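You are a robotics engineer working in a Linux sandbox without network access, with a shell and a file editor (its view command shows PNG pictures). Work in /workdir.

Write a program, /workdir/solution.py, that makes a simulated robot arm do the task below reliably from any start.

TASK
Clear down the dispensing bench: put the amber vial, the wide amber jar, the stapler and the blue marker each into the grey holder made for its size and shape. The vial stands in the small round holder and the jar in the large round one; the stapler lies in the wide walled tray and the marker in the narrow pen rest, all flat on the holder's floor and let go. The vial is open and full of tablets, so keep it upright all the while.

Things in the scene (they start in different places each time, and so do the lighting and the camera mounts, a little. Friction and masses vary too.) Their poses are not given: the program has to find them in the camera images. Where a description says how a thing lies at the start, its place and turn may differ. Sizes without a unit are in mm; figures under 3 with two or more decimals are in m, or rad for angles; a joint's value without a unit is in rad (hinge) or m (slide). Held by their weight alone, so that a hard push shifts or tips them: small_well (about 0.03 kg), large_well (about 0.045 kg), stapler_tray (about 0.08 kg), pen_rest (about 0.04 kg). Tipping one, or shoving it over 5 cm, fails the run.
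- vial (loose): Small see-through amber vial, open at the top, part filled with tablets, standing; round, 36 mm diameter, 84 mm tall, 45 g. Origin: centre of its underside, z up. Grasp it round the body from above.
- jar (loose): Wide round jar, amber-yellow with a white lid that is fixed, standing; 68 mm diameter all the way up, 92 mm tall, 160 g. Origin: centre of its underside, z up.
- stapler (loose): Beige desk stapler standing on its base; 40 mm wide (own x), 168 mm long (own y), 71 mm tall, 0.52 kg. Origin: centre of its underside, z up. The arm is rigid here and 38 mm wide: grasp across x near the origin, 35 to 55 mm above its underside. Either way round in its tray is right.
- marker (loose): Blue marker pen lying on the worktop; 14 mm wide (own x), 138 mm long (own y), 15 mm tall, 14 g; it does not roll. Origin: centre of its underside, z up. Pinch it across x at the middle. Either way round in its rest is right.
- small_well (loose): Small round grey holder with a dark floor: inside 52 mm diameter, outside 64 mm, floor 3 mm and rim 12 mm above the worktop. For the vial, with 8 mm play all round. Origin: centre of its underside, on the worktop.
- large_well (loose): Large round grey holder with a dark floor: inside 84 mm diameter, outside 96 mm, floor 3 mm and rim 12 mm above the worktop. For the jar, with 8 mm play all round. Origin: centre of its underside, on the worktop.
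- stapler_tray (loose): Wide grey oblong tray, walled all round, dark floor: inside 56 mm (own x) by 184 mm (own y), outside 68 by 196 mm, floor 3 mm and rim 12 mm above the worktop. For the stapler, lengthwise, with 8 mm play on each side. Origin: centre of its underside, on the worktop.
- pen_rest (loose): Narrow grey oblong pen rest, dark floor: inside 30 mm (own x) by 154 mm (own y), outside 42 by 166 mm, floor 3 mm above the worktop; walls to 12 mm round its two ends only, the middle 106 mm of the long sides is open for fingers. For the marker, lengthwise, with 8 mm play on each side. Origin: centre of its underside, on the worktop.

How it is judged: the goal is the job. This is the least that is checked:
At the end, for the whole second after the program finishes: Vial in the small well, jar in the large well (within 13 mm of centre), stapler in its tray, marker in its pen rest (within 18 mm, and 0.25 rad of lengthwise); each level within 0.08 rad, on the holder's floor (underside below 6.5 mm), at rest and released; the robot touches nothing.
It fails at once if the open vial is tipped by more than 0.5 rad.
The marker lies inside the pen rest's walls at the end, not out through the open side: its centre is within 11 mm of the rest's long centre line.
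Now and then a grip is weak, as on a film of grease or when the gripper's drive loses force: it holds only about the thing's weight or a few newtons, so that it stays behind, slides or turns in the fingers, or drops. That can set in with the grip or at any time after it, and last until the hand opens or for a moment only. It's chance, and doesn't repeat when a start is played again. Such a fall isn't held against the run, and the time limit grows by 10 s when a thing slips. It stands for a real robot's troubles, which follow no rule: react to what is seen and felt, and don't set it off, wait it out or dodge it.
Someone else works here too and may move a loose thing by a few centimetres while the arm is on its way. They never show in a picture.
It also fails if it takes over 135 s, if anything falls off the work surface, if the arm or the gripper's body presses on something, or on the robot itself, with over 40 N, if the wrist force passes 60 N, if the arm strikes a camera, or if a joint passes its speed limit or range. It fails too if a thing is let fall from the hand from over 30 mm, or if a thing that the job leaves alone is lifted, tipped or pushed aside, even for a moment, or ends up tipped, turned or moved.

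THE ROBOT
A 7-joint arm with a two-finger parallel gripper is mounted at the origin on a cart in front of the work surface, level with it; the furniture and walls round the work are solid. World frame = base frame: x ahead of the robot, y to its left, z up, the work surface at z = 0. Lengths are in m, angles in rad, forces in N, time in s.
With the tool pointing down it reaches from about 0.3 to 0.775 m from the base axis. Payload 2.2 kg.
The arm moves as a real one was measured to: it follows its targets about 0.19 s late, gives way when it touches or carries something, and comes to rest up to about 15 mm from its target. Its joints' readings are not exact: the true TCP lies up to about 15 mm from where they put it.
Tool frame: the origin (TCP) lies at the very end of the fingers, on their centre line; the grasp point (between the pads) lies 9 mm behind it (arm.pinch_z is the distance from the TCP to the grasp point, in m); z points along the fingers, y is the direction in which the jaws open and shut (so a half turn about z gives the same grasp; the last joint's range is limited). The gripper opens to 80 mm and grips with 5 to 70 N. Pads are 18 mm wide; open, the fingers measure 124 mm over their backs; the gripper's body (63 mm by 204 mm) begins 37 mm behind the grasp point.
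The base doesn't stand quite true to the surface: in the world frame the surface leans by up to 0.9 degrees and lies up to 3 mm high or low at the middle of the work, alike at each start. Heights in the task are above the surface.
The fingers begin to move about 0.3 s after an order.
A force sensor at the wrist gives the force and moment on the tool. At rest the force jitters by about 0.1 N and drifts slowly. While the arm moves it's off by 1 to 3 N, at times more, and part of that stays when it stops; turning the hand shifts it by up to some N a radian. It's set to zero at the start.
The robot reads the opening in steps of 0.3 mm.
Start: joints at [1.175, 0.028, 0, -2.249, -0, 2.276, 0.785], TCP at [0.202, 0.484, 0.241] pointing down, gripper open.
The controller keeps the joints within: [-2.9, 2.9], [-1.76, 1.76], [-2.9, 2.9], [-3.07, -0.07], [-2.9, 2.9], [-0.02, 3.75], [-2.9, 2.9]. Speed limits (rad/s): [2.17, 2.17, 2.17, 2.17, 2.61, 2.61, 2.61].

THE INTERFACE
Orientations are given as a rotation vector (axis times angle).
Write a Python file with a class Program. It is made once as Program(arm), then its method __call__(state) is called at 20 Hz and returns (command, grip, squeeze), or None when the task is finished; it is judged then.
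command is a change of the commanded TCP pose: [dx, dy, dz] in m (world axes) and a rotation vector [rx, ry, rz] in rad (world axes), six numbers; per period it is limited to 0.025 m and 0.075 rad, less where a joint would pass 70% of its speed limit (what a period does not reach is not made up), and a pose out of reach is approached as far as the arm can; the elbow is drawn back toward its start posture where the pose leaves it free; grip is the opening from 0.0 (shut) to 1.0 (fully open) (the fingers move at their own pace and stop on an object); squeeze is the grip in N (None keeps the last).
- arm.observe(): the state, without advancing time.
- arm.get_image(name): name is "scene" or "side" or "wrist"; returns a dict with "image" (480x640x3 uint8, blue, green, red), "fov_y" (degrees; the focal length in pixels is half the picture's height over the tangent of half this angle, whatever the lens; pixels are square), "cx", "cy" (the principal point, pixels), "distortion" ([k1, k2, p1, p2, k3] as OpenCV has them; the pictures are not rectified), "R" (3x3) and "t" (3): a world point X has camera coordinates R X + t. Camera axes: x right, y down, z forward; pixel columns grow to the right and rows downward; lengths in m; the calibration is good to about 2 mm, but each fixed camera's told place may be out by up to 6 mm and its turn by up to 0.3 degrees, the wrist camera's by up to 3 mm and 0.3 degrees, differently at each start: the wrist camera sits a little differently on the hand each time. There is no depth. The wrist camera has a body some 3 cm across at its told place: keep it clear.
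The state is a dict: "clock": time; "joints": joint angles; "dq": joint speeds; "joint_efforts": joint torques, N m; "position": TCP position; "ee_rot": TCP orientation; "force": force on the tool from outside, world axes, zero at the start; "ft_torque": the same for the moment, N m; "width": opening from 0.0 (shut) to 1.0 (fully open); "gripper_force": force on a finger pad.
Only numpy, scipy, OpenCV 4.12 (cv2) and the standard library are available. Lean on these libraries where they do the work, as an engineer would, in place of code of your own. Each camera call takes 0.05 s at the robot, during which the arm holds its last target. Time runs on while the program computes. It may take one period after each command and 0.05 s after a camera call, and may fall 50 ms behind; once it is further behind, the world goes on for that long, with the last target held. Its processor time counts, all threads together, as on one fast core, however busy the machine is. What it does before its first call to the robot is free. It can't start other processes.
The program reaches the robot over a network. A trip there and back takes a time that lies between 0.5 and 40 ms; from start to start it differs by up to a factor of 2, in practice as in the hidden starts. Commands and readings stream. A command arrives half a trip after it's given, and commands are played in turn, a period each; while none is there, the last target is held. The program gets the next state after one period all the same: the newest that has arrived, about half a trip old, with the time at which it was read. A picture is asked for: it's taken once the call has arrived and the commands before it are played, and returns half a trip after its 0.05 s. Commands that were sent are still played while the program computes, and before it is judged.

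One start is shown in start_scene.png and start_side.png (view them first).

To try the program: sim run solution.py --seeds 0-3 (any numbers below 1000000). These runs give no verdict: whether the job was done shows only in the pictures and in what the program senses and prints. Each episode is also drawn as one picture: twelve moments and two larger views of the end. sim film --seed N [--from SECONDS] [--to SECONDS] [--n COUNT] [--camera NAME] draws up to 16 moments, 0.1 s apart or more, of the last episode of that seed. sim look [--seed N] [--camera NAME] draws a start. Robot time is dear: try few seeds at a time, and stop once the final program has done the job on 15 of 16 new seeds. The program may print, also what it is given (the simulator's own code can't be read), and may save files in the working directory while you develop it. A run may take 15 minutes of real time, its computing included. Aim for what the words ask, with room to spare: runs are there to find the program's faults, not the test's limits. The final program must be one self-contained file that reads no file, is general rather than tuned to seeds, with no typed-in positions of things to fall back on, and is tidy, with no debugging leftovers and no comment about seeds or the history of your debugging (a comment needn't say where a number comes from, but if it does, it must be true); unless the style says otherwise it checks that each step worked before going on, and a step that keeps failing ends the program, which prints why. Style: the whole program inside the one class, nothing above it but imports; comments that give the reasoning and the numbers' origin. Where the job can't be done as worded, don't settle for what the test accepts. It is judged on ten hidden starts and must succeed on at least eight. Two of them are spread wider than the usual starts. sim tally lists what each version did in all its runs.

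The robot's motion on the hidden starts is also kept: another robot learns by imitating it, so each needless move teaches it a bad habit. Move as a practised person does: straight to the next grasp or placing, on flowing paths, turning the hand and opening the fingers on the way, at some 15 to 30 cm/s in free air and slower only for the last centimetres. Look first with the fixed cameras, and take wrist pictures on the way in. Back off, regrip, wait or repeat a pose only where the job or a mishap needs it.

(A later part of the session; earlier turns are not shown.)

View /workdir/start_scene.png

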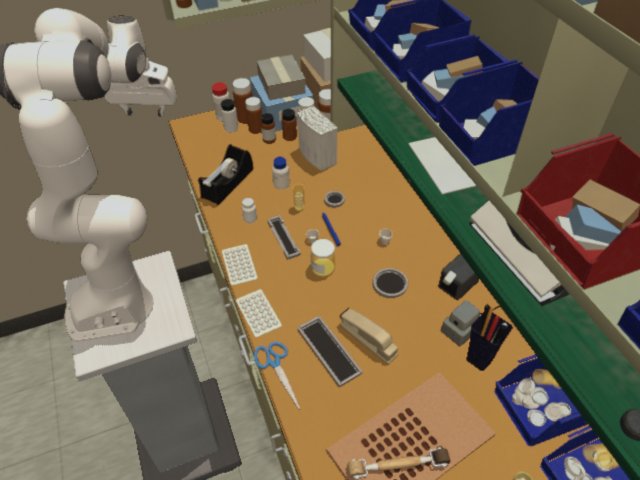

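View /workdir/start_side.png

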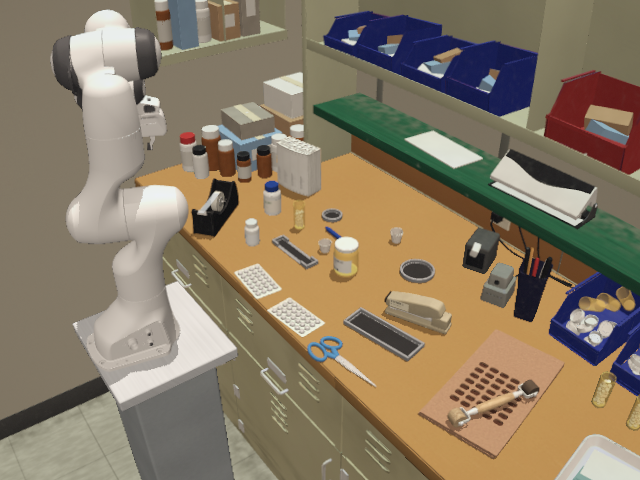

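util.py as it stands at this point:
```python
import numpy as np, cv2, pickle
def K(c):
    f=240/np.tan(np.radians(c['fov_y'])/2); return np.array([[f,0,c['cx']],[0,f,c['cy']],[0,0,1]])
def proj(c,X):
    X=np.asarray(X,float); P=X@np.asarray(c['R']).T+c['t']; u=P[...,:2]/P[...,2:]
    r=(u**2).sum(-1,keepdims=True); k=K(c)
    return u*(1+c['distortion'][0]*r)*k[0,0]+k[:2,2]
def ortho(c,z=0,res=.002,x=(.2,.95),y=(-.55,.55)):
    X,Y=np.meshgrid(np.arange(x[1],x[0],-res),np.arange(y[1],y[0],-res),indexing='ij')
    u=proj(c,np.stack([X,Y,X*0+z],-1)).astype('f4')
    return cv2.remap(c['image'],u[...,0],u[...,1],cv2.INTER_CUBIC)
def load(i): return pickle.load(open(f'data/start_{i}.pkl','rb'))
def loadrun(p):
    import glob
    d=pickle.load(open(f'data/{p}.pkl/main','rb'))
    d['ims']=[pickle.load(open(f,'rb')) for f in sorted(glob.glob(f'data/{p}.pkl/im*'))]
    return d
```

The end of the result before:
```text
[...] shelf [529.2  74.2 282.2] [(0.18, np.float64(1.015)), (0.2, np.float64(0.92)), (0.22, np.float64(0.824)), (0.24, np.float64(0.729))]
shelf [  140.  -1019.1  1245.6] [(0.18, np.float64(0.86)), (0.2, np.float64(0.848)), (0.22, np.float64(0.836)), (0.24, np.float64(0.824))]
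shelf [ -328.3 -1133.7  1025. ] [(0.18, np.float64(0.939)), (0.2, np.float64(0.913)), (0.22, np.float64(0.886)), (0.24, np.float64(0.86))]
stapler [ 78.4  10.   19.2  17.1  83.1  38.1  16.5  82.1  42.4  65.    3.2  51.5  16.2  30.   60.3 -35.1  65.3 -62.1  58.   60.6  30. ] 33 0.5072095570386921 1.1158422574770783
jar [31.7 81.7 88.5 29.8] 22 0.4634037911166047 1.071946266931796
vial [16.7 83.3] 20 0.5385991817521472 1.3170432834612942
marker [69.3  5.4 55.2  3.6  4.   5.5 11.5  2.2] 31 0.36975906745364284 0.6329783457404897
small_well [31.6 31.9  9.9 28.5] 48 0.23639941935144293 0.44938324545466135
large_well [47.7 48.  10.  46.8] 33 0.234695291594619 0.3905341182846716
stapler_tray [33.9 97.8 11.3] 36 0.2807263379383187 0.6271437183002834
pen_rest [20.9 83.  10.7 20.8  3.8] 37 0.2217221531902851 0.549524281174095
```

```bash
cd /workdir; cat > solution.py <<'E'
from collections import deque
from itertools import permutations
from types import SimpleNamespace

import cv2
import numpy as np
from scipy.ndimage import gaussian_filter1d
from scipy.spatial.transform import Rotation


class Program:
    """Puts the vial, jar, stapler and marker into their holders.

    The fixed cameras find everything roughly and map the clutter. On the way
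    in, known shapes are fitted to their outlines in wrist pictures. One Kalman
    filter turns those fits into poses, and learns the errors of the joint
    readings and the cameras as it goes. Each move is one smooth arch whose end
    follows the newest estimate.

    Everything is reckoned in the bench frame: the world frame with the lean
    taken out, so that the worktop is z = 0. A hand pose is (x, y, z, yaw,
    pitch, roll), yaw being the heading of the hand's camera side. The steps of
    the job are generators that yield one command a period.
    """

    class Mishap(Exception):
        """A step did not work; the thing can be tried again."""

    PERIOD = 0.05
    TRIES = 5
    DOWN = np.diag([1.0, -1.0, -1.0])
    FLOOR, RIM, PLAY = 0.003, 0.012, 0.008  # of every holder, from the task
    # From a command to the reading that shows it, fitted to logged moves: a
    # dead time and a first-order lag, in s.
    DELAY, LAG = 0.19, 0.08
    # Lower front edge of the shelf over the bench, triangulated from wrist
    # pictures and rounded toward the robot.
    SHELF_X, SHELF_Z = 0.785, 0.22
    # The filter's calibration states. Six more follow for each thing.
    JOINTS, LEAN, CALIBRATION = slice(0, 7), slice(7, 10), 28
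    MOUNT = {"wrist": slice(10, 16), "scene": slice(16, 22), "side": slice(22, 28)}
    # Spread of a pose (x, y, z, two tilts, turn) that is known only to stand on
    # the worktop, and of one that may also be propped on a rim.
    STANDING = np.array([0.03, 0.03, 0.0007, 0.004, 0.004, 0.3])
    PROPPED = np.array([0.03, 0.03, 0.004, 0.08, 0.08, 0.3])

    def __init__(self, arm):
        cv2.setNumThreads(1)
        self.arm = arm
        self.things = []
        self.describe_things()
        size = self.CALIBRATION + 6 * len(self.things)
        # The joint offsets start from what a fit to wrist pictures of this arm
        # gave, but stay free. The other spreads are about half the stated limits.
        self.errors = np.zeros(self.CALIBRATION)
        self.errors[self.JOINTS] = [0, 0, 0.007, -0.007, 0.029, 0, -0.004]
        spread = np.r_[0.003, [0.008] * 6, 0.007, 0.007, 0.002, [0.0015] * 3, [0.003] * 3,
                       ([0.004] * 3 + [0.003] * 3) * 2]
        self.cov = np.diag(np.pad(spread, (0, size - len(spread))) ** 2)
        self.held = None
        self.opening, self.squeeze = 0.08, 20.0
        self.pictured = -np.inf
        self.job = self.clear_bench()

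    def __call__(self, state):
        self.state, self.clock = state, state["clock"]
        self.width = 0.08 * state["width"]
        error = self.sensitivity(state["position"]) @ self.errors
        turn = Rotation.from_rotvec(error[3:]) * Rotation.from_rotvec(state["ee_rot"])
        self.hand = self.pose_of(turn.as_matrix(), state["position"] + error[:3])
        return next(self.job, None)

    # ------------------------------------------------------------------ shapes

    def describe_things(self):
        """Sizes are the task's. Outlines are unions of convex parts, in mm; their
        details were fitted to wrist pictures."""
        def rings(*rows):
            a = np.linspace(0, 2 * np.pi, 36, endpoint=False)
            return np.vstack([np.c_[r * np.cos(a), r * np.sin(a), 0 * a + z] for r, z in rows]) / 1000

        def mirrored(*rows):
            return np.array([(side * x, y, z) for x, y, z in rows for side in (-1, 1)]) / 1000

        def box(x, y0, y1, z):
            return mirrored((x, y0, 0), (x, y1, 0), (x, y0, z), (x, y1, z))

        def add(name, width, length, height, parts, **more):
            is_round = length is None
            half = np.array([width, length or width]) / 2000
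            grid = self.lattice(*(np.linspace(-h, h, int(h / 0.005) + 2) for h in half))
            plan = rings((width / 2, 0), (width / 4, 0))[::2, :2] if is_round else grid.reshape(-1, 2)
            first = self.CALIBRATION + 6 * len(self.things)
            self.things.append(SimpleNamespace(
                name=name, round=is_round, half=half, height=height / 1000, parts=parts,
                solid=[rings((width / 2, 0), (width / 2, height))] if is_round else parts,
                top=np.c_[plan, np.full(len(plan), height / 1000)], states=slice(first, first + 6),
                R=np.eye(3), p=np.zeros(3), spread=self.STANDING, seen=-np.inf, **more))
            return self.things[-1]

        # Largest first: a small holder's pattern also fits part of a larger one.
        self.holders = tray, large, rest, small = [
            add("stapler tray", 68, 196, 12, [box(34, -98, 98, 11)]),
            add("large well", 96, None, 12, [rings((48, 0), (48, 10), (46, 12))]),
            add("pen rest", 42, 166, 12,
                [box(21, -83, 83, 3), box(21, 53, 83, 11), box(21, -83, -53, 11)]),
            add("small well", 64, None, 12, [rings((32, 0), (32, 10), (29, 12))])]
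        stapler = [box(19.5, -84, 79, 10), box(17, -83, 40, 38),
                   mirrored((17, 78, 44), (19, 65, 5), (19, 65, 51), (16, 30, 61), (16, -35, 71),
                            (19, -35, 65), (19, -62, 60), (19, -62, 30))]
        marker = [mirrored((7, -68, 6), (7, 55, 6), (3.5, 69, 6), (5.5, -69, 11.5),
                           (5.5, 55, 11.5), (5.5, -69, 2), (5.5, 55, 2))]
        # "tip" is the height of the fingertips above the underside when grasped:
        # deep enough to survive a slide, with the palm 15 mm above the thing. Only
        # the vial's rim and the jar's lid are fitted, as the bodies are see-through.
        # The open vial is carried more gently than the rest.
        self.items = [
            add("vial", 36, None, 84, [rings((16.8, 83.5))],
                holder=small, tip=0.053, squeeze=20.0, speed=0.2),
            add("jar", 68, None, 92, [rings((31.8, 82), (31.8, 89), (30, 92))],
                holder=large, tip=0.061, squeeze=40.0, speed=0.25),
            add("stapler", 40, 168, 71, stapler, holder=tray, tip=0.040, squeeze=65.0, speed=0.25),
            add("marker", 14, 138, 15, marker, holder=rest, tip=0.003, squeeze=20.0, speed=0.27)]
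        self.vial, self.jar, self.stapler, self.marker = self.items
        for item in self.items:
            item.released, item.tries = None, 0

    def hand_boxes(self, opening):
        """The hand as boxes in the tool frame, z counted up from the fingertips:
        (centre x, half x, half y, bottom, top). Fingertips, finger backs, body,
        camera and wrist."""
        return np.array([(0, 0.010, opening / 2 + 0.013, 0, 0.018),
                         (0, 0.012, opening / 2 + 0.023, 0.018, 0.046),
                         (0, 0.032, 0.102, 0.046, 0.112),
                         (0.061, 0.030, 0.025, 0.074, 0.112),
                         (0, 0.055, 0.055, 0.112, 0.3)])

    # ---------------------------------------------------------------- geometry

    @staticmethod
    def ramp(value, zero, one):
        return np.clip((value - zero) / (one - zero), 0, 1)

    @staticmethod
    def lattice(*axes):
        return np.stack(np.meshgrid(*axes, indexing="ij"), -1)

    @staticmethod
    def turn(*vector):
        return cv2.Rodrigues(np.array(vector, float))[0]

    def axes_of(self, pose):
        return Rotation.from_euler("ZYX", pose[3:]).as_matrix() @ self.DOWN

    def pose_of(self, axes, position):
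        pose = np.r_[position, Rotation.from_matrix(axes @ self.DOWN).as_euler("ZYX")]
        # The hand works round yaw = pi/2, so the seam goes on the far side.
        pose[3] = (pose[3] + np.pi / 2) % (2 * np.pi) - np.pi / 2
        return pose

    def jacobian(self, point):
        """Of a point on the hand. The link table is the Franka Panda's, which
        reproduces this arm's reported TCP."""
        links = [(0, 0.333, 0), (0, 0, -1), (0, 0.316, 1), (0.0825, 0, 1),
                 (-0.0825, 0.384, -1), (0, 0, 1), (0.088, 0, 1)]
        frames = [np.eye(4)]
        for (a, d, sa), angle in zip(links, self.state["joints"]):
            ca, c, s = 1 - abs(sa), np.cos(angle), np.sin(angle)
            frames.append(frames[-1] @ [[c, -s, 0, a], [s * ca, c * ca, -sa, -d * sa],
                                        [s * sa, c * sa, ca, d * ca], [0, 0, 0, 1]])
        axes, origins = np.array(frames)[1:, :3, 2:].transpose(2, 0, 1)
        return np.c_[np.cross(axes, point - origins), axes].T

    def sensitivity(self, point, on_arm=True):
        """How the calibration errors shift and turn a frame at this world point."""
        matrix = np.zeros((6, self.CALIBRATION))
        x, y, z = point - np.array([0.55, 0, 0])  # lean is about the middle of the reach
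        matrix[:, self.LEAN] = [[0, z, 0], [-z, 0, 0], [y, -x, 1], [1, 0, 0], [0, 1, 0], [0, 0, 0]]
        if on_arm:
            matrix[:, self.JOINTS] = self.jacobian(point)
        return matrix

    # ------------------------------------------------------------------ filter

    def fuse(self, model, information, evidence, noise):
        """Kalman update in information form, as an outline can leave some of a
        pose's six freedoms open."""
        cross = self.cov @ model.T
        gain = cross @ np.linalg.inv(np.eye(6) + information @ (model @ cross + noise))
        change = gain @ evidence
        self.cov -= gain @ information @ cross.T
        self.cov = (self.cov + self.cov.T) / 2
        self.errors += change[:self.CALIBRATION]
        for thing in self.things:
            thing.p = thing.p + change[thing.states][:3]
            thing.R = self.turn(*change[thing.states][3:]) @ thing.R

    def relocate(self, thing, R, p, spread):
        """Start a thing's estimate afresh, so its jump isn't blamed on calibration."""
        thing.R, thing.p, thing.spread = R, p, spread
        self.cov[thing.states] = self.cov[:, thing.states] = 0
        self.cov[thing.states, thing.states] = np.diag(spread ** 2)

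    # ---------------------------------------------------------------- pictures

    def take(self, camera):
        """A picture as two colour ratios, which shadows leave alone: "pale" is 0 on
        the orange worktop, 1 on white or grey and more on blue; "amber" is 0 on all
        of the first two and rises on yellow."""
        shot = self.arm.get_image(camera)
        self.pictured = self.clock
        view = SimpleNamespace(
            wrist=camera == "wrist", told_R=shot["R"], told_place=-shot["R"].T @ shot["t"],
            focal=float(240 / np.tan(np.radians(shot["fov_y"]) / 2)),
            centre=np.float32([shot["cx"], shot["cy"]]), k1=float(shot["distortion"][0]))
        view.sensitivity = self.sensitivity(view.told_place, view.wrist)
        view.sensitivity[:, self.MOUNT[camera]] = np.kron(np.eye(2), shot["R"].T)
        self.aim(view)
        # Four grey levels are added to keep the ratios calm in the dark.
        blue, view.green, red = cv2.split(cv2.GaussianBlur(np.float32(shot["image"]), (3, 3), 0.6) + 4)
        pale, amber = blue / red, view.green / red
        b, g = pale[::6, ::6], amber[::6, ::6]
        # The wrist camera's colours are much stronger: its worktop has a blue/red of
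        # 0.02 to 0.14, against 0.4 to 0.5 in the fixed cameras.
        orange = (b < (0.2 if view.wrist else 0.56)) & (g > 0.55) & (g < 0.85)
        b0, g0, view.level = (float(np.median(m[orange] if orange.any() else m))
                              for m in (b, g, view.green[::6, ::6]))
        # Its bottom rows show the white gripper, and so the colour of the light.
        white = float(np.median(pale[-2:, ::4])) if view.wrist else 1.0
        view.pale = (pale - b0) / max(white - b0, 0.3)
        view.amber = amber - g0 - (pale - b0) * ((1 - g0) / max(1 - b0, 0.3))
        view.masks = {}
        return view

    def aim(self, view):
        error = view.sensitivity @ self.errors
        view.R, view.place = view.told_R @ self.turn(*-error[3:]), view.told_place + error[:3]

    @staticmethod
    def project(view, points):
        """Pixels of points. These lenses have only the first radial term, and doing
        it here spares the Jacobians that cv2.projectPoints always computes."""
        local = np.float32((points - view.place).reshape(-1, 3) @ view.R.T)
        depth = np.maximum(local[:, 2], 0.01)
        x, y = local[:, 0] / depth, local[:, 1] / depth
        scale = view.focal * (1 + view.k1 * np.minimum(x * x + y * y, 1.3))
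        return (np.c_[x * scale, y * scale] + view.centre).reshape(*points.shape[:-1], 2)

    @staticmethod
    def sample(image, pixels, outside=0):
        return cv2.remap(image, np.float32(pixels), None, cv2.INTER_LINEAR, borderValue=outside)

    def silhouette(self, view, solids):
        mask = np.zeros((480, 640), np.uint8)
        for points in solids:
            hull = cv2.convexHull(np.int32(self.project(view, points).round()))
            cv2.fillConvexPoly(mask, hull, 1)
            cv2.polylines(mask, [hull], True, 1, 8 if view.wrist else 4)
        return mask

    def hidden(self, view, thing):
        """Where the hand or another item spoils the view of a thing's outline."""
        if not view.masks:
            solids = [self.lattice([x - dx, x + dx], [-dy, dy], [-low, -high]).reshape(-1, 3)
                      for x, dx, dy, low, high in self.hand_boxes(self.width)[2:] if not view.wrist]
            # In the pictures the pads bulge 4 mm into the opening.
            solids += [np.array([(x, side * (self.width / 2 + y), -z) for x in (-0.01, 0.01)
                                 for y, z in ((-0.004, 0), (0.012, 0), (-0.004, 0.018), (0.03, 0.046),
                                              (0.004, 0.046))]) for side in (-1, 1)]
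            axes, place = self.hand_in(view)
            view.masks["hand"] = self.silhouette(view, [s @ axes.T + place for s in solids])
            if view.wrist:
                view.masks["hand"][448:] = 1  # the gripper's body
            for item in self.items:
                R, p = self.pose_in(view, item)
                view.masks[item.name] = self.silhouette(view, [s @ R.T + p for s in item.solid])
        return np.maximum.reduce([mask for name, mask in view.masks.items() if name != thing.name])

    def hand_in(self, view):
        """The hand's frame when a picture was taken; the last state is a little older."""
        if not view.wrist:
            return self.axes_of(self.hand), self.hand[:3]
        axes, place = self.hand_from_camera
        return view.R.T @ axes, view.R.T @ place + view.place

    def pose_in(self, view, thing):
        if thing is not self.held:
            return thing.R, thing.p
        axes, place = self.hand_in(view)
        return axes @ self.grip_R, axes @ self.grip_p + place

    def calibrate_wrist(self):
        """Find the camera's seat on the hand from the open pads, dark against the
        floor at the start: each pad's innermost column and lowest row. The nominal
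        pixels are means over many mountings."""
        view = self.take("wrist")
        pixels, normals, misses = [], [], []
        for side, column, row, inset in ((1, 167.1, 433.2, 38), (-1, 428.9, 434.4, 28)):
            start = round(column - 30 * side)
            strip = view.green[360:410, start::side][:, :60]
            pad, floor = np.median(strip[25:, :8]), np.median(strip[:, -8:])
            dark = self.ramp(view.green, 0.75 * floor + 0.25 * pad, 0.25 * floor + 0.75 * pad - 1)
            reach = np.sort(dark[360:410, start::side][:, :60].sum(1))[-12:].mean()
            inner = start + side * (reach - 0.5)
            middle = round(inner - side * inset)
            lowest = 399.5 + np.median(np.minimum.accumulate(dark[400:450, middle - 6:middle + 7]).sum(0))
            pixels += [(column, 385), (middle, row)]
            normals += [(1, 0), (0, 1)]
            misses += [inner - column, lowest - row]
        if np.abs(misses).max() < 18:  # 3 mm and 0.3 degrees can't explain more
            rays = np.c_[(pixels - view.centre) / view.focal, np.ones(4)]
            depths = np.array([0.100, 0.091] * 2)  # of the pad's middle and upper edge
            points = rays * depths[:, None] @ view.R + view.place
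            slope = -self.edge_jacobian(view, points, np.array(normals), view.place)
            model = np.pad(view.sensitivity, ((0, 0), (0, len(self.cov) - self.CALIBRATION)))
            self.fuse(model, slope.T @ slope, slope.T @ misses, 0)
            self.aim(view)
        self.hand_from_camera = view.R @ self.axes_of(self.hand), view.R @ (self.hand[:3] - view.place)

    # ------------------------------------------------- searching the whole bench

    def survey(self):
        """Find all eight things and map the clutter with the fixed cameras."""
        views = [self.take("scene"), self.take("side")]
        self.calibrate_wrist()
        for count, holder in enumerate(self.holders):
            self.find(views, holder, self.holders[:count])
            # Fitting the holders also brings the two cameras into agreement.
            for view in views:
                self.track(view, holder, search=0.02)
        for item in (self.jar, self.stapler, self.marker, self.vial):
            self.find(views, item)
        cells = self.lattice(np.arange(0.29, 0.84, 0.007), np.arange(-0.6, 0.55, 0.007)).reshape(-1, 2)
        self.clutter = np.c_[cells, np.full(len(cells), 0.2)]
        for view in views:
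            self.carve(view)
        for thing in self.things:
            self.clutter = self.clutter[self.outside(thing, self.clutter) > 0.012]

    def find(self, views, thing, taken=()):
        """Correlate the thing's footprint with top views of its colour, made at the
        heights where that colour shows. Each cue is (colour, heights, weight, a band
        of distances from the outline that should have the colour, one that shouldn't).
        The colour limits were read off pictures in varied light."""
        step, ramp = 0.003, self.ramp
        grid = self.lattice(np.arange(0.26, 0.86, step), np.arange(-0.62, 0.52, step), [0.0])[:, :, 0]
        tops = 0
        for view in views:
            self.aim(view)
            pale, light = view.pale, view.green / view.level
            if thing is self.marker:
                cues = [(ramp(pale, 0.9, 1.35) * ramp(light, 0.9, 0.75), [0.008], 1, (-1, 0), (0.006, 0.016))]
            elif thing is self.jar:
                lid = ramp(pale, 0.4, 0.65) * ramp(light, 1.22, 1.42)
                body = ramp(view.amber, 0.012, 0.04) * ramp(pale, 0.5, 0.3)
                cues = [(lid, [0.09], 0.8, (-1, 0), (0.006, 0.016)), (body, [0.02], 0.3, (-1, 0), (0.012, 0.024))]
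            elif thing is self.stapler:
                beige = ramp(pale, 0.1, 0.22) * ramp(pale, 0.72, 0.55)
                cues = [(beige * ramp(light, 0.65, 0.8), [0.015, 0.035], 0.6, (-1, 0), (0.012, 0.024)),
                        (beige * ramp(light, 1.05, 1.22), [0.05], 0.6, (-1, 0), (0.012, 0.024))]
            elif thing is self.vial:
                amber = ramp(view.amber, 0.012, 0.04) * ramp(pale, 0.5, 0.3) * ramp(light, 0.4, 0.55)
                amber[self.silhouette(view, [self.jar.solid[0] + self.jar.p]) > 0] = 0.2
                cues = [(amber, [0.008, 0.02, 0.035, 0.06, 0.075], 1.5, (-1, 0), (0.01, 0.024))]
            else:
                grey = ramp(pale, 0.08, 0.22) * ramp(pale, 1.9, 1.3)
                cues = [(grey * ramp(light, 0.74, 0.58), [0.008], 0.6, (-1, -0.008), (-0.002, 0.012)),
                        (grey * ramp(light, 1.16, 1), [0.008], 0.4, (-0.012, 0), (0.005, 0.015))]
            tops += np.array([np.mean([self.sample(colour, self.project(view, grid + (0, 0, z)))
                                       for z in heights], 0) for colour, heights, *_ in cues]) / len(views)
        # Only what the arm can reach counts.
        allowed = (np.hypot(grid[..., 0], grid[..., 1]) < 0.8) & (grid[..., 0] > 0.33)
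        for other in taken:
            allowed &= self.outside(other, grid) > 0.012
        cells = int((thing.half.max() + 0.025) / step)
        window = self.lattice(*[np.arange(-cells, cells + 1) * step] * 2)
        results = []
        for yaw in [0] if thing.round else np.linspace(-np.pi / 2, np.pi / 2, 24, endpoint=False):
            distance = self.from_outline(thing, window @ self.turn(0, 0, yaw)[:2, :2])
            score = 0
            for top, (_, _, weight, *bands) in zip(tops, cues):
                on, off = (np.float32((distance > low) & (distance <= high)) for low, high in bands)
                score += cv2.filter2D(top, -1, weight * (on / on.sum() - off / off.sum()))
            _, best, _, (j, i) = cv2.minMaxLoc(score, np.uint8(allowed))
            results.append((best, yaw, i, j))
        best, yaw, i, j = max(results)
        if best < 0.15:
            raise self.Mishap(f"the fixed cameras can't find the {thing.name}")
        self.relocate(thing, self.turn(0, 0, yaw), grid[i, j].copy(), thing.spread)
        return best

    @staticmethod
    def from_outline(thing, local):
        """Signed distance from the footprint, of points in the thing's own frame."""
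        if thing.round:
            return np.hypot(local[..., 0], local[..., 1]) - thing.half[0]
        return np.maximum(abs(local[..., 0]) - thing.half[0], abs(local[..., 1]) - thing.half[1])

    def outside(self, thing, points):
        return self.from_outline(thing, (points - thing.p) @ thing.R)

    def carve(self, view):
        """The clutter is a set of columns (x, y, height). Each is cut down to the
        lowest level through which a camera has seen bare worktop."""
        bare = np.uint8((view.pale < 0.12) & (view.amber > -0.08))
        bare = cv2.erode(bare, np.ones((9, 9) if view.wrist else (3, 3), np.uint8))
        levels = np.arange(0.008, 0.2, 0.012)
        points = self.clutter[:, None] * (1, 1, 0) + levels[:, None] * (0, 0, 1)
        self.aim(view)
        free = self.sample(bare, self.project(view, points)) > 0
        self.clutter[:, 2] = np.minimum(self.clutter[:, 2], np.where(free, levels, 1).min(1))
        self.clutter = self.clutter[self.clutter[:, 2] > levels[0]]

    # --------------------------------------------------------- fitting outlines

    def colour_of(self, view, thing):
        """A map that falls by about 1 from the thing to its surroundings."""
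        if thing is self.vial:
            return 12 * view.amber
        if thing is self.stapler:
            return np.minimum(self.ramp(view.pale, 0.1, 0.33), self.ramp(view.pale, 0.8, 0.62))
        if thing is self.marker:
            return self.ramp(view.pale, 1.2, 2.0)
        return self.ramp(view.pale, 0.1, 0.6 if view.wrist else 0.45)

    def outline(self, view, thing, R, p, count):
        """Points on the model's silhouette and their outward normals in the picture."""
        hulls = []
        for part in thing.parts:
            corners = part @ R.T + p
            pixels = self.project(view, corners)
            order = cv2.convexHull(pixels, returnPoints=False)[:, 0]
            order = np.append(order, order[0])
            sides = np.diff(pixels[order], axis=0)
            lengths = np.hypot(*sides.T) + 1e-6
            normals = sides[:, ::-1] * (1, -1) / lengths[:, None]
            # Short sides get more than their share: a long thing's ends matter.
            hulls.append((corners[order], np.append(0, np.cumsum(lengths ** 0.7)), normals,
                          (pixels[order[:-1]] * normals).sum(1)))
        spacing = max(hull[1][-1] for hull in hulls) / count
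        found = []
        for hull in hulls:
            corners, run, normals, _ = hull
            side, share = np.divmod(np.interp(np.arange(0, run[-1] - 1e-3, spacing), run, range(len(run))), 1)
            side = side.astype(int)
            points = corners[side] + (corners[side + 1] - corners[side]) * share[:, None]
            keep, pixels = np.ones(len(points), bool), self.project(view, points)
            for other in hulls:
                if other is not hull:
                    keep &= (pixels @ other[2].T - other[3]).max(1) > -0.3
            found.append(np.hstack([points, normals[side]])[keep])
        return np.hsplit(np.vstack(found), [3])

    @staticmethod
    def edge_jacobian(view, points, normals, pivot):
        """Pixels along each normal per shift of the points and turn about the pivot."""
        local = (points - view.place) @ view.R.T
        along = np.c_[normals, -(normals * local[:, :2]).sum(1) / local[:, 2]]
        along = along * view.focal / local[:, 2:] @ view.R
        return np.hstack([along, np.cross(points - pivot, along)])

    def fit(self, view, thing, colour, hidden, start_R, start_p, prior):
        """Pull the outline onto the nearest edges, looking less far each round.
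        Returns None if too little of it is in view."""
        R, p, moved = start_R, start_p, np.zeros(6)
        for reach in (14, 8, 4, 3) if view.wrist else (5, 3, 3):
            points, normals = self.outline(view, thing, R, p, 90)
            pixels = self.project(view, points)
            visible = self.sample(hidden, pixels[None], 1)[0] == 0
            if visible.mean() < 0.2:
                return None
            points, normals, pixels = points[visible], normals[visible], pixels[visible]
            steps = np.arange(-reach - 3, reach + 4)
            v = self.sample(colour, (pixels[:, None] + normals[:, None] * steps[:, None]).clip(0, (639, 479)))
            if thing is self.vial:  # its rim is a thin line, not a step
                edge = v[:, 3:-3] - 0.3 * v[:, :-6] - 0.7 * v[:, 6:]
            else:
                edge = (v[:, 1:-5] + v[:, 2:-4] - v[:, 4:-2] - v[:, 5:-1]) / 2
            at = (edge * (1 - 0.4 * abs(steps[3:-3]) / reach)).argmax(1).clip(1, 2 * reach - 1)
            before, peak, after = np.take_along_axis(edge, at[:, None] + (-1, 0, 1), 1).T
            miss = at - reach + np.clip((after - before) / np.maximum(4 * peak - 2 * (before + after), 1e-3), -1, 1)
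            slope, change = self.edge_jacobian(view, points, normals, p), np.zeros(6)
            for scale in (reach, reach / 2, reach / 3):
                weight = (peak > 0.3) / (1 + ((miss - slope @ change) / scale) ** 2) ** 2
                weighted = slope.T * weight / (reach / 3) ** 2
                change = np.linalg.solve(weighted @ slope + prior, weighted @ miss - prior @ moved)
            moved += change
            R, p = self.turn(*moved[3:]) @ start_R, start_p + moved[:3]
        miss -= slope @ change
        good = normals[(peak > 0.3) & (abs(miss) < (3 if thing is self.stapler else 2))]
        # Quality is the share of edges that agree in the worst direction, so that a
        # long thing can't pass on its sides alone.
        shares = np.linalg.solve(normals.T @ normals + 0.5 * np.eye(2), good.T @ good)
        return SimpleNamespace(R=R, p=p, visible=visible.mean(), quality=np.linalg.eigvals(shares).real.min(),
                               information=weighted @ slope, pull=weighted @ miss)

    def candidates(self, view, thing, colour, hidden, radius):
        """The likeliest poses within a radius of where the thing is thought to be.
        A wide search, as after a fall, also tries every turn."""
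        span = np.arange(-radius, radius + 1e-6, 0.005)
        shifts = self.lattice(span, span, [0.0]).reshape(-1, 3)
        turns = np.arange(-10, 11) * 0.15 if radius > 0.07 else np.arange(-2, 3) * 0.13
        gap = 6 if view.wrist else 2  # pixels: a little over half a step of the grid
        if thing is self.vial:
            square = np.ones((7, 7), np.uint8)
            colour = np.minimum(cv2.dilate(cv2.morphologyEx(colour, cv2.MORPH_TOPHAT, square), square), 0.7)
        results = []
        for yaw in [0] if thing.round else turns:
            R = self.turn(0, 0, yaw) @ thing.R
            points, normals = self.outline(view, thing, R, thing.p, 36)
            pixels = self.project(view, points + shifts[:, None])
            visible = self.sample(hidden, pixels, 1) == 0
            if thing is self.vial:
                pixels += gap * normals
            step = self.sample(colour, pixels - gap * normals) - self.sample(colour, pixels + gap * normals, 1)
            score = np.float32((step.clip(0) * visible).sum(1) / np.maximum(visible.sum(1), 0.7 * len(points)))
            peaks = score == cv2.dilate(score.reshape(len(span), -1), np.ones((3, 3))).ravel()
            results += [(score[k], R, thing.p + shifts[k]) for k in np.argsort(-score * peaks)[:3]]
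        poses = [result[1:] for result in sorted(results, key=lambda result: -result[0])[:3]]
        if thing is self.stapler or thing is self.marker:  # their two ends differ
            poses = poses[:2] + [(R @ self.turn(0, 0, np.pi), p) for R, p in poses[:2]]
        return poses

    def track(self, view, thing, search=0.0):
        """Update a thing that rests on the bench. If it isn't where it was, search
        round about: somebody may have moved it. Returns whether it was seen."""
        self.aim(view)
        pixel = self.project(view, thing.p + (0, 0, thing.height))
        if (abs(pixel - (320, 225)) > (330, 235) + np.float32(1000 * search)).any():
            return False
        maps = self.colour_of(view, thing), self.hidden(view, thing)
        prior = np.diag((thing.spread + (0, 0, 0.002, 0.005, 0.005, 0)) ** -2)
        fits = [self.fit(view, thing, *maps, thing.R, thing.p, prior)]
        known = np.isfinite(thing.seen)
        if search and not (known and fits[0] and fits[0].quality > 0.65):
            fits += [self.fit(view, thing, *maps, R, p, prior) for R, p in self.candidates(view, thing, *maps, search)]
        # Confirming a pose takes less of the outline than claiming a new one.
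        fits = [fit for fit in fits if fit and fit.quality > 0.5 and fit.visible * fit.quality >
                (0.22 if known and np.linalg.norm(fit.p - thing.p) < 0.005 else 0.42)]
        if not fits:
            return False
        fit = max(fits, key=lambda fit: fit.quality * np.sqrt(fit.visible))
        # The fit measures the thing against the camera, so it bears on both.
        lever = np.eye(6)
        lever[:3, 3:] = np.cross(fit.p - view.place, np.eye(3))
        model = np.zeros((6, len(self.cov)))
        model[:, :self.CALIBRATION], model[:, thing.states] = -lever @ view.sensitivity, np.eye(6)
        # A picture's edges share the model's faults, so they count as 2 pixels off,
        # and the pose as a whole as 0.5 mm and 4 mrad.
        information, noise = fit.information / 4, np.diag([0.0005] * 3 + [0.004] * 3) ** 2
        jump = (fit.p - thing.p)[:2]
        expected = (model @ self.cov @ model.T + np.linalg.inv(information + prior) + 4 * noise)[:2, :2]
        if jump @ np.linalg.solve(expected, jump) > 12 or fit.R[:, 1] @ thing.R[:, 1] < 0.997 and not thing.round:
            self.relocate(thing, fit.R, fit.p, thing.spread)
            if thing.spread is self.STANDING:
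                thing.R, thing.p = self.turn(0, 0, np.arctan2(fit.R[1, 0], fit.R[0, 0])), fit.p * (1, 1, 0)
        offset = np.r_[fit.p - thing.p, Rotation.from_matrix(fit.R @ thing.R.T).as_rotvec()]
        if thing.round:
            offset[3:] = np.cross(thing.R[:, 2], fit.R[:, 2])
        self.fuse(model, information, information @ offset + fit.pull / 4,
                  noise + np.diag([0, 0, 0, 0, 0, thing.round]))
        # Let the newest, nearest views count most.
        self.cov[thing.states, thing.states] += np.diag([0.0003, 0.0003, 0, 0, 0, 0.002]) ** 2
        thing.seen = self.clock
        return True

    def track_held(self, view):
        """See how the load sits: it can slide between the pads and swing about them."""
        item = self.held
        axes, place = self.hand_in(view)
        frame = np.kron(np.eye(2), axes)
        spread = np.array([0.001, 0.0005, 0.008, 0.005, 0.01 if item.round else 0.2, 0.005])
        prior = frame @ np.diag(spread ** -2) @ frame.T
        maps = self.colour_of(view, item), self.hidden(view, item)
        pads = np.array([0, 0, -self.arm.pinch_z])
        guesses = [(0, 0), (0.008, 0), (0.016, 0)]
        guesses += [] if item.round else [(0, -0.15), (0, 0.15), (0, -0.3), (0, 0.3)]
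        best = None
        for slide, swing in guesses:
            swung = self.turn(0, swing, 0)
            p = swung @ (self.grip_p - pads) + pads + (0, 0, slide)
            fit = self.fit(view, item, *maps, axes @ swung @ self.grip_R, axes @ p + place, prior)
            if fit and fit.quality > (best.quality + 0.1 if best else 0.5):
                best = fit
                if fit.quality > 0.65:
                    break
        if best:
            R, p = axes.T @ best.R, axes.T @ (best.p - place)
            # Only part of the load shows, so small changes are likelier noise than slip.
            if np.linalg.norm(item.top @ (R - self.grip_R).T + p - self.grip_p, axis=1).max() > 0.005:
                self.grip_R, self.grip_p = R, p
        return best

    def glance(self, target):
        """One picture on the way: the wrist's, or a fixed camera's while the load
        hides its holder from the wrist."""
        camera = self.cameras[0]
        view = self.take(camera)
        if view.wrist and self.held:
            self.track_held(view)
        for holder in self.holders:
            if holder is not target:
                self.track(view, holder)
        if target and not self.track(view, target, search=0.055):
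            if self.held and np.linalg.norm((target.p - self.hand[:3])[:2]) < 0.12:
                self.cameras.rotate(-1)
        for item in self.items:
            if view.wrist and item is not target and self.unchecked(item):
                self.track(view, item, search=0.02)
        self.carve(view)

    # ---------------------------------------------------------------- planning

    def obstacles(self, but=()):
        """Columns (x, y, height) of the clutter and of the things on the bench."""
        return np.vstack([self.clutter] + [thing.top @ thing.R.T + thing.p for thing in self.things
                                           if not any(thing is other for other in (self.held, *but))])

    @staticmethod
    def gaps(poses, boxes, columns):
        """Level distance of columns from the hand's boxes, as [pose, box, column]."""
        dx, dy = (np.float32(columns[:, k] - poses[:, k, None]) for k in (0, 1))
        c, s = np.float32([np.cos(poses[:, 3:4]), np.sin(poses[:, 3:4])])
        middle, half_x, half_y = np.float32(boxes.T[:3, :, None])
        return np.maximum(abs((c * dx + s * dy)[:, None] - middle) - half_x, abs(s * dx - c * dy)[:, None] - half_y)

    def clearance(self, item, poses, columns):
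        """Room left round the open hand at each of some poses in one place."""
        columns = columns[np.hypot(*(columns[:, :2] - poses[0, :2]).T) < 0.14]
        boxes = self.hand_boxes(self.opening_for(item))
        above = poses[:, 2, None, None] + boxes[:, 3, None] - columns[:, 2]
        return np.maximum(self.gaps(poses, boxes, columns), above).min((1, 2), initial=0.03)

    def past_shelf(self, poses):
        """How far the hand reaches under the shelf's edge, with 10 mm to spare."""
        c, s = np.cos(poses[:, 3]), np.sin(poses[:, 3])
        return poses[:, 0] + np.maximum(0.032 * abs(c) + 0.102 * abs(s), 0.091 * c) + 0.01 - self.SHELF_X

    @staticmethod
    def opening_for(item):
        return min(0.08, 2 * item.half[0] + 0.022)

    def stances(self, item, site):
        """Hand poses that hold the item at a site: itself, or its holder."""
        yaws = np.arange(-0.6, 3.7, 0.1) if item.round else (
            np.arctan2(site.R[1, 1], site.R[0, 1]) + np.pi * np.arange(-1, 3))
        # Pointing down, the last joint stands at pi/4 + bearing - yaw.
        yaws = yaws[(abs(np.pi / 4 + np.arctan2(site.p[1], site.p[0]) - yaws) < 2.65) & (abs(yaws - np.pi / 2) < 2.4)]
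        place = site.p + site.R[:, 2] * (item.tip + (site is item.holder) * self.FLOOR)
        return np.array([(*place, yaw, 0, 0) for yaw in yaws])

    def best_yaw(self, item, site, near):
        """Room comes first, up to 2 cm; then the least turning. The camera is kept to
        the left, where the long things want it and it hides nothing from the others."""
        poses = self.stances(item, site)
        room = self.clearance(item, poses, self.obstacles(but=(item, site)))
        room = np.minimum(room, 0.01 - self.past_shelf(poses))
        cost = 150 * np.maximum(0.02 - room, 0) + abs(poses[:, 3] - near) + 0.7 * abs(poses[:, 3] - np.pi / 2)
        return poses[cost.argmin(), 3]

    def crowding(self, item, site, other, other_site):
        """How far another item intrudes on the 12 mm that the hand wants at a site."""
        columns = other.top @ other_site.R.T + other_site.p + (0, 0, (other_site is not other) * self.FLOOR)
        poses = self.stances(item, site)
        return max(0, 0.012 - self.clearance(item, poses, columns).max())

    def next_item(self, todo):
        """The first of the shortest round in which no tall thing, waiting or already
        put away, is in the way of the 204 mm wide hand."""
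        crowding = {(item.name, other.name, done): sum(
            self.crowding(item, site, other, other.holder if done else other) for site in (item, item.holder))
            for item in todo for other in todo if other is not item for done in (False, True)}

        def cost(order):
            stops = [self.hand[:3]] + [site.p for item in order for site in (item, item.holder)]
            return np.linalg.norm(np.diff(stops, axis=0), axis=1).sum() + 100 * sum(
                crowding[a.name, b.name, j < i] for i, a in enumerate(order) for j, b in enumerate(order) if i != j)
        return min(permutations(todo), key=cost)[0]

    def route(self, goal, opening):
        """Up, over and down as one smooth path: poses 2 mm apart, each with the share
        of the crossing done as a seventh number."""
        start, boxes = self.target, self.hand_boxes(max(opening, self.width))
        if self.held:
            corners = np.vstack(self.held.solid) @ self.grip_R.T + self.grip_p
            boxes = np.vstack([boxes, (0, *abs(corners[:, :2]).max(0), -corners[:, 2].max(), 0)])
        share = np.linspace(0, 1, 31)
        hump = np.sin(np.pi * share)
        line = start + share[:, None] * (goal - start)
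        chord = (goal - start)[:2]
        distance = np.linalg.norm(chord)
        columns = self.obstacles()
        columns = columns[np.linalg.norm(columns[:, None, :2] - line[::3, :2], axis=2).min(1) < 0.2]
        ways = []
        # A load goes low, where a slip does least harm, and rather curves a little
        # round a thing than climbs over it.
        for bow in (0, -0.1, 0.1, -0.2, 0.2) if self.held else (0,):
            way = line.copy()
            way[:, :2] += bow * min(1, 0.4 / (distance + 1e-6)) * hump[:, None] * (-chord[1], chord[0])
            # Whatever comes within 18 mm is cleared by 24 mm.
            below = ((self.gaps(way, boxes, columns) < 0.018) * np.float32(columns[:, 2])).max(2, initial=self.RIM)
            need = (below - boxes[:, 3]).max(1) + 0.024
            # The empty hand stays high enough for the camera to see a whole thing.
            need = np.maximum(need, 0 if self.held else 0.07)
            need[[0, -1]] = np.maximum(need[[0, -1]], (start[2], goal[2]))
            # A taut string over the needed heights: their upper convex hull.
            corners = np.float32(np.c_[np.r_[share, 0, 1], np.r_[need, -1, -1]])
            taut = np.sort(cv2.convexHull(corners, returnPoints=False)[:, 0])[:-2]
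            way[:, 2] = np.interp(share, share[taut], need[taut]) + min(distance, 0.3) * hump * (
                0.02 if self.held else 0.08)
            strays = bow and (way[15, 0] < 0.38 or np.hypot(*way[:, :2].T).max() > 0.75)
            ways.append((way[:, 2].mean() + 0.07 * abs(bow) + strays, way))
        way = min(ways, key=lambda entry: entry[0])[1]
        path = np.vstack([np.r_[start, 0], np.c_[way, share], np.r_[goal, 1]])
        run = np.r_[0, np.cumsum(self.strides(path) + 1e-9)]
        even = np.linspace(0, run[-1], int(run[-1] / 0.002) + 3)
        path = np.array([np.interp(even, run, column) for column in path.T]).T
        # The body, whose top is 112 mm up, may go under the shelf only when low.
        ceiling = self.SHELF_Z - 0.112
        path[1:-1, 0] -= (np.maximum(self.past_shelf(path), 0) * self.ramp(path[:, 2], ceiling - 0.022, ceiling))[1:-1]
        # Round the corners over some 12 mm; mirroring the ends keeps them in place.
        path = np.pad(path, ((24, 24), (0, 0)), "reflect", reflect_type="odd")
        return gaussian_filter1d(path, 6, axis=0)[24:-24]

    @staticmethod
    def strides(path):
        """Step lengths, a radian counting as 0.2 m so that turns keep to 1.4 rad/s."""
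        return np.linalg.norm(np.diff(path[:, :6], axis=0) * (1, 1, 1, 0.2, 0.2, 0.2), axis=1)

    def timetable(self, path, speed):
        """Times along a path: within 0.8 m/s2 along and across it, and easing down to
        25 mm/s over the last centimetres."""
        strides, most = self.strides(path) + 1e-9, 0.8
        run = np.r_[0, np.cumsum(strides)]
        bend = np.linalg.norm(np.gradient(np.gradient(path[:, :3], run, axis=0), run, axis=0), axis=1)
        squared = np.minimum(np.minimum(speed, 0.025 + 3 * (run[-1] - run)) ** 2, most / (bend + 1e-6))
        squared[0] = 0
        gain = 2 * most * run
        squared = np.minimum(np.minimum.accumulate(squared - gain) + gain,
                             np.minimum.accumulate((squared + gain)[::-1])[::-1] - gain)
        speeds = np.sqrt(np.maximum(squared, 1e-6))
        return np.r_[0, np.cumsum(2 * strides / (speeds[1:] + speeds[:-1]))]

    # ------------------------------------------------------------------ motion

    def start_servo(self):
        self.target, self.sent, self.expected = (self.hand.copy() for _ in range(3))
        self.history = deque([(self.clock, *self.sent)], 20)
        self.bias, self.drift = np.zeros(6), np.zeros(6)

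    def command(self, learn=True):
        """The command that steers for self.target. Friction and load leave the arm
        short of what it was sent; that shortfall is learnt and sent on top, but only
        while slow, as at speed it can't be told from lag."""
        times, *sent = np.array(self.history).T
        elapsed = max(self.clock - times[-1], self.PERIOD)
        late = np.array([np.interp(self.clock - self.DELAY, times, column) for column in sent])
        rate = (late - self.expected) / (self.LAG + elapsed)
        self.expected += rate * elapsed
        self.drift = self.expected - self.hand - self.bias
        if learn:
            trust = np.full(6, 1 / (1 + (rate[0] ** 2 + rate[1] ** 2 + (0.1 * rate[3]) ** 2) / 0.04 ** 2))
            trust[2] = 1 / (1 + (rate[2] / 0.03) ** 2)
            limit = np.repeat([0.025, 0.06], 3)
            self.bias = np.clip(self.bias + 0.3 * trust * self.drift, -limit, limit)
        want = self.target + self.bias
        turn = Rotation.from_matrix(self.axes_of(want) @ self.axes_of(self.sent).T).as_rotvec()
        step = np.r_[(want - self.sent)[:3], turn]
        # Stay inside the controller's limits, which would silently drop the excess.
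        joints = np.linalg.pinv(self.jacobian(self.state["position"])) @ step
        share = 1 / max(1, np.linalg.norm(step[:3]) / 0.024, np.linalg.norm(turn) / 0.072, abs(joints).max() / 0.066)
        self.sent = self.sent + share * (want - self.sent)
        self.history.append((self.clock, *self.sent))
        return step * share, self.opening / 0.08, self.squeeze

    def travel(self, goal, site=None, entry=0.0, opening=None):
        """Go to goal(), which follows what the pictures show of the site. The last
        `entry` metres down are a close fit: they are begun only once the hand is
        lined up on a fresh sighting. Returns whether it ended early on a touch."""
        opening = self.opening if opening is None else opening
        path = self.route(goal(), opening)
        times = self.timetable(path, self.held.speed if self.held else 0.28)
        gate = times[np.flatnonzero((path[:, 2] >= path[-1, 2] + entry) | (path[:, 6] < 0.99)).max(initial=0)]
        self.cameras = deque(["wrist", "scene", "side"])
        self.forces = deque(maxlen=12)
        time, last, waited, pace = 0.0, self.clock - self.PERIOD, 0.0, 1.0
        shift, glide = np.zeros(6), np.zeros(6)
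        while time < times[-1]:
            elapsed, last = min(self.clock - last, 0.15), self.clock
            self.check_grip()
            if self.touching() and time > gate - 0.1:
                return True
            # Each picture stalls the commands, so they are spaced out in mid-flight.
            busy = time > gate - 1.0 or time < 1.2
            if time > 0.4 and time < gate + 0.2 and self.clock - self.pictured > (0.28 if busy else 0.5):
                self.glance(site)
            lacking = goal() - path[-1, :6] - shift
            glide += 0.5 * (np.clip(6 * lacking, -np.repeat([0.12, 0.8], 3), np.repeat([0.12, 0.8], 3)) - glide)
            shift += glide * self.PERIOD
            astray = abs(lacking) + abs(self.drift) * (time >= gate - 0.1)
            ready = site is None or (np.hypot(*astray[:2]) + 0.05 * astray[3] < 0.004 and self.clock - site.seen < 0.8)
            if time > gate or ready:
                pace = min(1.0, pace + 0.35)
            else:
                pace = min(1.0, (gate - time) / 0.2)
                waited += elapsed * (1 - pace)
                if waited > 2.5:
                    raise self.Mishap(f"couldn't line up on the {site.name}")
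            time += pace * elapsed
            *pose, crossed = (np.interp(time, times, column) for column in path.T)
            self.target = pose + shift * min(1.0, 2 * crossed)
            if crossed > 0.1:  # clear of whatever was just let go
                self.opening = opening
            yield self.command()
        return False

    def touching(self):
        """Whether something bears up on the hand: 2.5 N over the recent level, which
        is above what slow motion does to the sensor."""
        self.forces.append(self.state["force"][2])
        return self.forces[-1] - np.percentile(self.forces, 25) > 2.5

    def check_grip(self):
        """The fingers close in as soon as the load leaves them."""
        item = self.held
        if item and self.width < 2 * item.half[0] - 0.007:
            self.put_down(0)
            item.seen = -np.inf
            raise self.Mishap(f"the {item.name} slipped out of the fingers")

    def put_down(self, height):
        """Book the load as standing below the hand."""
        item, self.held = self.held, None
        axes = self.axes_of(self.hand)
        R, p = axes @ self.grip_R, axes @ self.grip_p + self.hand[:3]
        self.relocate(item, self.turn(0, 0, np.arctan2(R[1, 0], R[0, 0])), np.r_[p[:2], height], self.PROPPED)

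    # --------------------------------------------------------------------- job

    def follower(self, item, site):
        """A function giving the hand pose at a site as now estimated. The yaw is
        chosen afresh if the site turns out to have moved."""
        chosen = SimpleNamespace(at=np.full(3, np.inf), yaw=self.target[3])

        def stance():
            if np.linalg.norm(site.p - chosen.at) > 0.015:
                chosen.at, chosen.yaw = site.p, self.best_yaw(item, site, chosen.yaw)
            poses = self.stances(item, site)
            return poses[abs(poses[:, 3] - chosen.yaw).argmin()]
        return stance

    def pick(self, item):
        stance = self.follower(item, item)
        touched = yield from self.travel(stance, item, item.height - item.tip + 0.008, self.opening_for(item))
        if touched:
            self.target[2] = self.hand[2] + 0.002
            if self.hand[2] > stance()[2] + 0.006:
                raise self.Mishap(f"the hand met something on its way down to the {item.name}")
        # The fingers' delay matches the arm's, so they start as it comes to rest.
        self.opening, self.squeeze = 0.0, item.squeeze
        began, before = self.clock, self.width
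        while self.clock - began < 1.5:
            yield self.command(learn=self.clock - began < 0.25)
            if before - self.width < 0.0007 and self.width < self.opening_for(item) - 0.005:
                break
            before = self.width
        if abs(self.width - 2 * item.half[0]) > 0.005:
            raise self.Mishap(f"the fingers closed to {1000 * self.width:.0f} mm on the {item.name}")
        # The pads have centred the item and turned it square to themselves.
        axes = self.axes_of(self.hand)
        R = axes.T @ item.R
        across = np.array([0, 1, 0]) - R[1, 2] * R[:, 2] if item.round else R[:, 0] * np.sign(R[1, 0])
        self.grip_R = Rotation.align_vectors([0, 1, 0], across)[0].as_matrix() @ R
        pinched = axes.T @ (item.p + item.R[:, 2] * item.tip - self.hand[:3])
        self.grip_p = pinched * (1, 0, 1) - self.grip_R[:, 2] * item.tip
        self.held, item.released = item, None

    def place(self, item):
        stance = self.follower(item, item.holder)

        def goal():
            """Pitch the hand so the load is level, and aim 1 mm into the floor."""
            pose = stance()
            pose[4] = np.clip(np.arctan2(-self.grip_R[0, 2], -self.grip_R[2, 2]), -0.5, 0.5)
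            pose[:3] = item.holder.p + (0, 0, self.FLOOR - 0.001) - self.axes_of(pose) @ self.grip_p
            return pose

        touched = yield from self.travel(goal, item.holder, self.RIM + 0.004)
        began = self.clock
        while not touched:
            self.check_grip()
            if self.hand[2] < goal()[2] - 0.004 or self.clock - began > 2:
                break  # it must be down, and sliding up between slack fingers
            self.target[2] -= 0.012 * self.PERIOD
            yield self.command(learn=False)
            touched = self.touching()
        self.target[2] = max(self.target[2], self.expected[2] - self.bias[2])
        self.put_down(self.FLOOR)
        yield from self.let_go(item)
        item.released = self.clock

    def let_go(self, item):
        """Open until the fingers are seen to part; the arm's lag covers the rest."""
        self.opening = max(self.opening_for(item), min(self.width + 0.01, 0.08))
        began, parted = self.clock, min(self.width + 0.002, self.opening - 0.002)
        while self.width < parted:
            if self.clock - began > 2:
                raise self.Mishap("the fingers don't open")
            yield self.command(learn=False)

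    def look_for(self, item):
        """Hover over where an item should be and search widely; failing that, leave
        it to the fixed cameras."""
        pose = np.r_[np.clip(item.p[:2], (0.36, -0.45), (0.64, 0.28)), 0.17, self.target[3], 0, 0]
        yield from self.travel(lambda: pose, opening=0.08)
        yield from self.settle()
        if not self.track(self.take("wrist"), item, search=0.12):
            self.find([self.take("scene"), self.take("side")], item)

    def settle(self):
        began = self.clock
        while self.clock - began < self.DELAY + self.LAG:
            yield self.command()

    @staticmethod
    def unchecked(item):
        return item.released is not None and item.seen < item.released

    def in_place(self, item):
        """Inside the walls, level, and below half the 9 mm that a rim would raise it."""
        base = (item.top * (1, 1, 0)) @ item.R.T + item.p
        return (self.outside(item.holder, base).max() < -0.004 and item.R[2, 2] > np.cos(0.12)
                and item.p[2] - item.holder.p[2] < self.FLOOR + 0.0045)

    def clear_bench(self):
        try:
            self.survey()
        except self.Mishap as mishap:
            print(f"Stopping: {mishap}.")
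            return
        yield np.zeros(6), 1.0, None  # for a fresh state after all that looking
        self.start_servo()
        lost = None
        while True:
            todo = [item for item in self.items if not self.unchecked(item) and not self.in_place(item)]
            unchecked = [item for item in self.items if self.unchecked(item)]
            if not (lost or todo or unchecked):
                print("All four things were seen in their holders.")
                return
            item = self.held or lost or (self.next_item(todo) if todo else max(unchecked, key=lambda i: i.released))
            try:
                if lost:
                    yield from self.look_for(item)
                    lost = None
                elif todo:
                    if not self.held:
                        yield from self.pick(item)
                    yield from self.place(item)
                else:
                    yield from self.withdraw(item)
            except self.Mishap as mishap:
                item.tries += 1
                if item.tries >= self.TRIES:
                    print(f"Stopping after {item.tries} tries: {mishap}.")
                    return
                print(f"Trying again: {mishap}.")
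                if not self.held:
                    yield from self.let_go(item)
                    lost = item if self.clock - item.seen > 2 else None

    def withdraw(self, item):
        """Rise clear of the last item and check it; the others were checked in leaving."""
        pose = np.r_[self.target[:2], max(self.target[2], item.height + 0.027, 0.07), self.target[3], 0, 0]
        yield from self.travel(lambda: pose)
        yield from self.settle()
        if not self.track(self.take("wrist"), item, search=0.02) and self.unchecked(item):
            raise self.Mishap(f"the {item.name} wasn't seen in its holder")
E
cat > off.py <<'E'
from util import *
import time,sys
from solution import Program
class Arm:
    pinch_z=.0088
    def __init__(s,d): s.d=d
    def get_image(s,n): return s.d[n]
class P(Program):
    def find(s,v,t,*a):
        b=super().find(v,t,*a); s.sc.append('%.2f'%b); return b
    def track(s,*a,**k):
        r=super().track(*a,**k); s.sc.append('+' if r else 'MISS'); return r
if __name__=='__main__':
  ims=[]
  for i in range(int(sys.argv[1]),int(sys.argv[2])):
    d=load(i); p=P(Arm(d)); p.sc=[]; t=time.process_time(); p(d['st']); t=time.process_time()-t
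    todo=list(p.items); o=[];cr=[]
    im=ortho(d['scene'],res=.0022,x=(.28,.84))
    for x,y,h in p.clutter: cv2.circle(im,(round((.55-y)/.0022),round((.84-x)/.0022)),1,cv2.applyColorMap(np.uint8([[h*1270]]),cv2.COLORMAP_JET)[0,0].tolist(),-1)
    for th in p.things:
        q=th.top@th.R.T+th.p; cv2.polylines(im,[cv2.convexHull(np.int32(np.c_[.55-q[:,1],.84-q[:,0]]/.0022))],True,(0,255,0))
    cv2.putText(im,str(i),(200,20),0,.6,(255,255,255)); ims.append(im)
    while todo:
        it=p.next_item(todo); todo=[k for k in todo if k is not it]
        o.append(it.name[:3]+str([(round(1000*p.clearance(it,p.stances(it,s),p.clutter).max()),round(12-1000*max(p.crowding(it,s,k,k) for k in p.items if k is not it))) for s in (it,it.holder)]).replace(' ',''))
        it.p,it.R=it.holder.p+(0,0,.003),it.holder.R; p.hand[:3]=it.p
    print(i,'%.2f'%t,''.join(p.sc[:12]),*p.sc[12:],len(p.clutter),*o)
  cv2.imwrite('a.png',np.vstack([np.hstack(ims[i*4:i*4+4]) for i in range(len(ims)//4)]))
E
OPENBLAS_NUM_THREADS=1 python3 off.py 0 24
```

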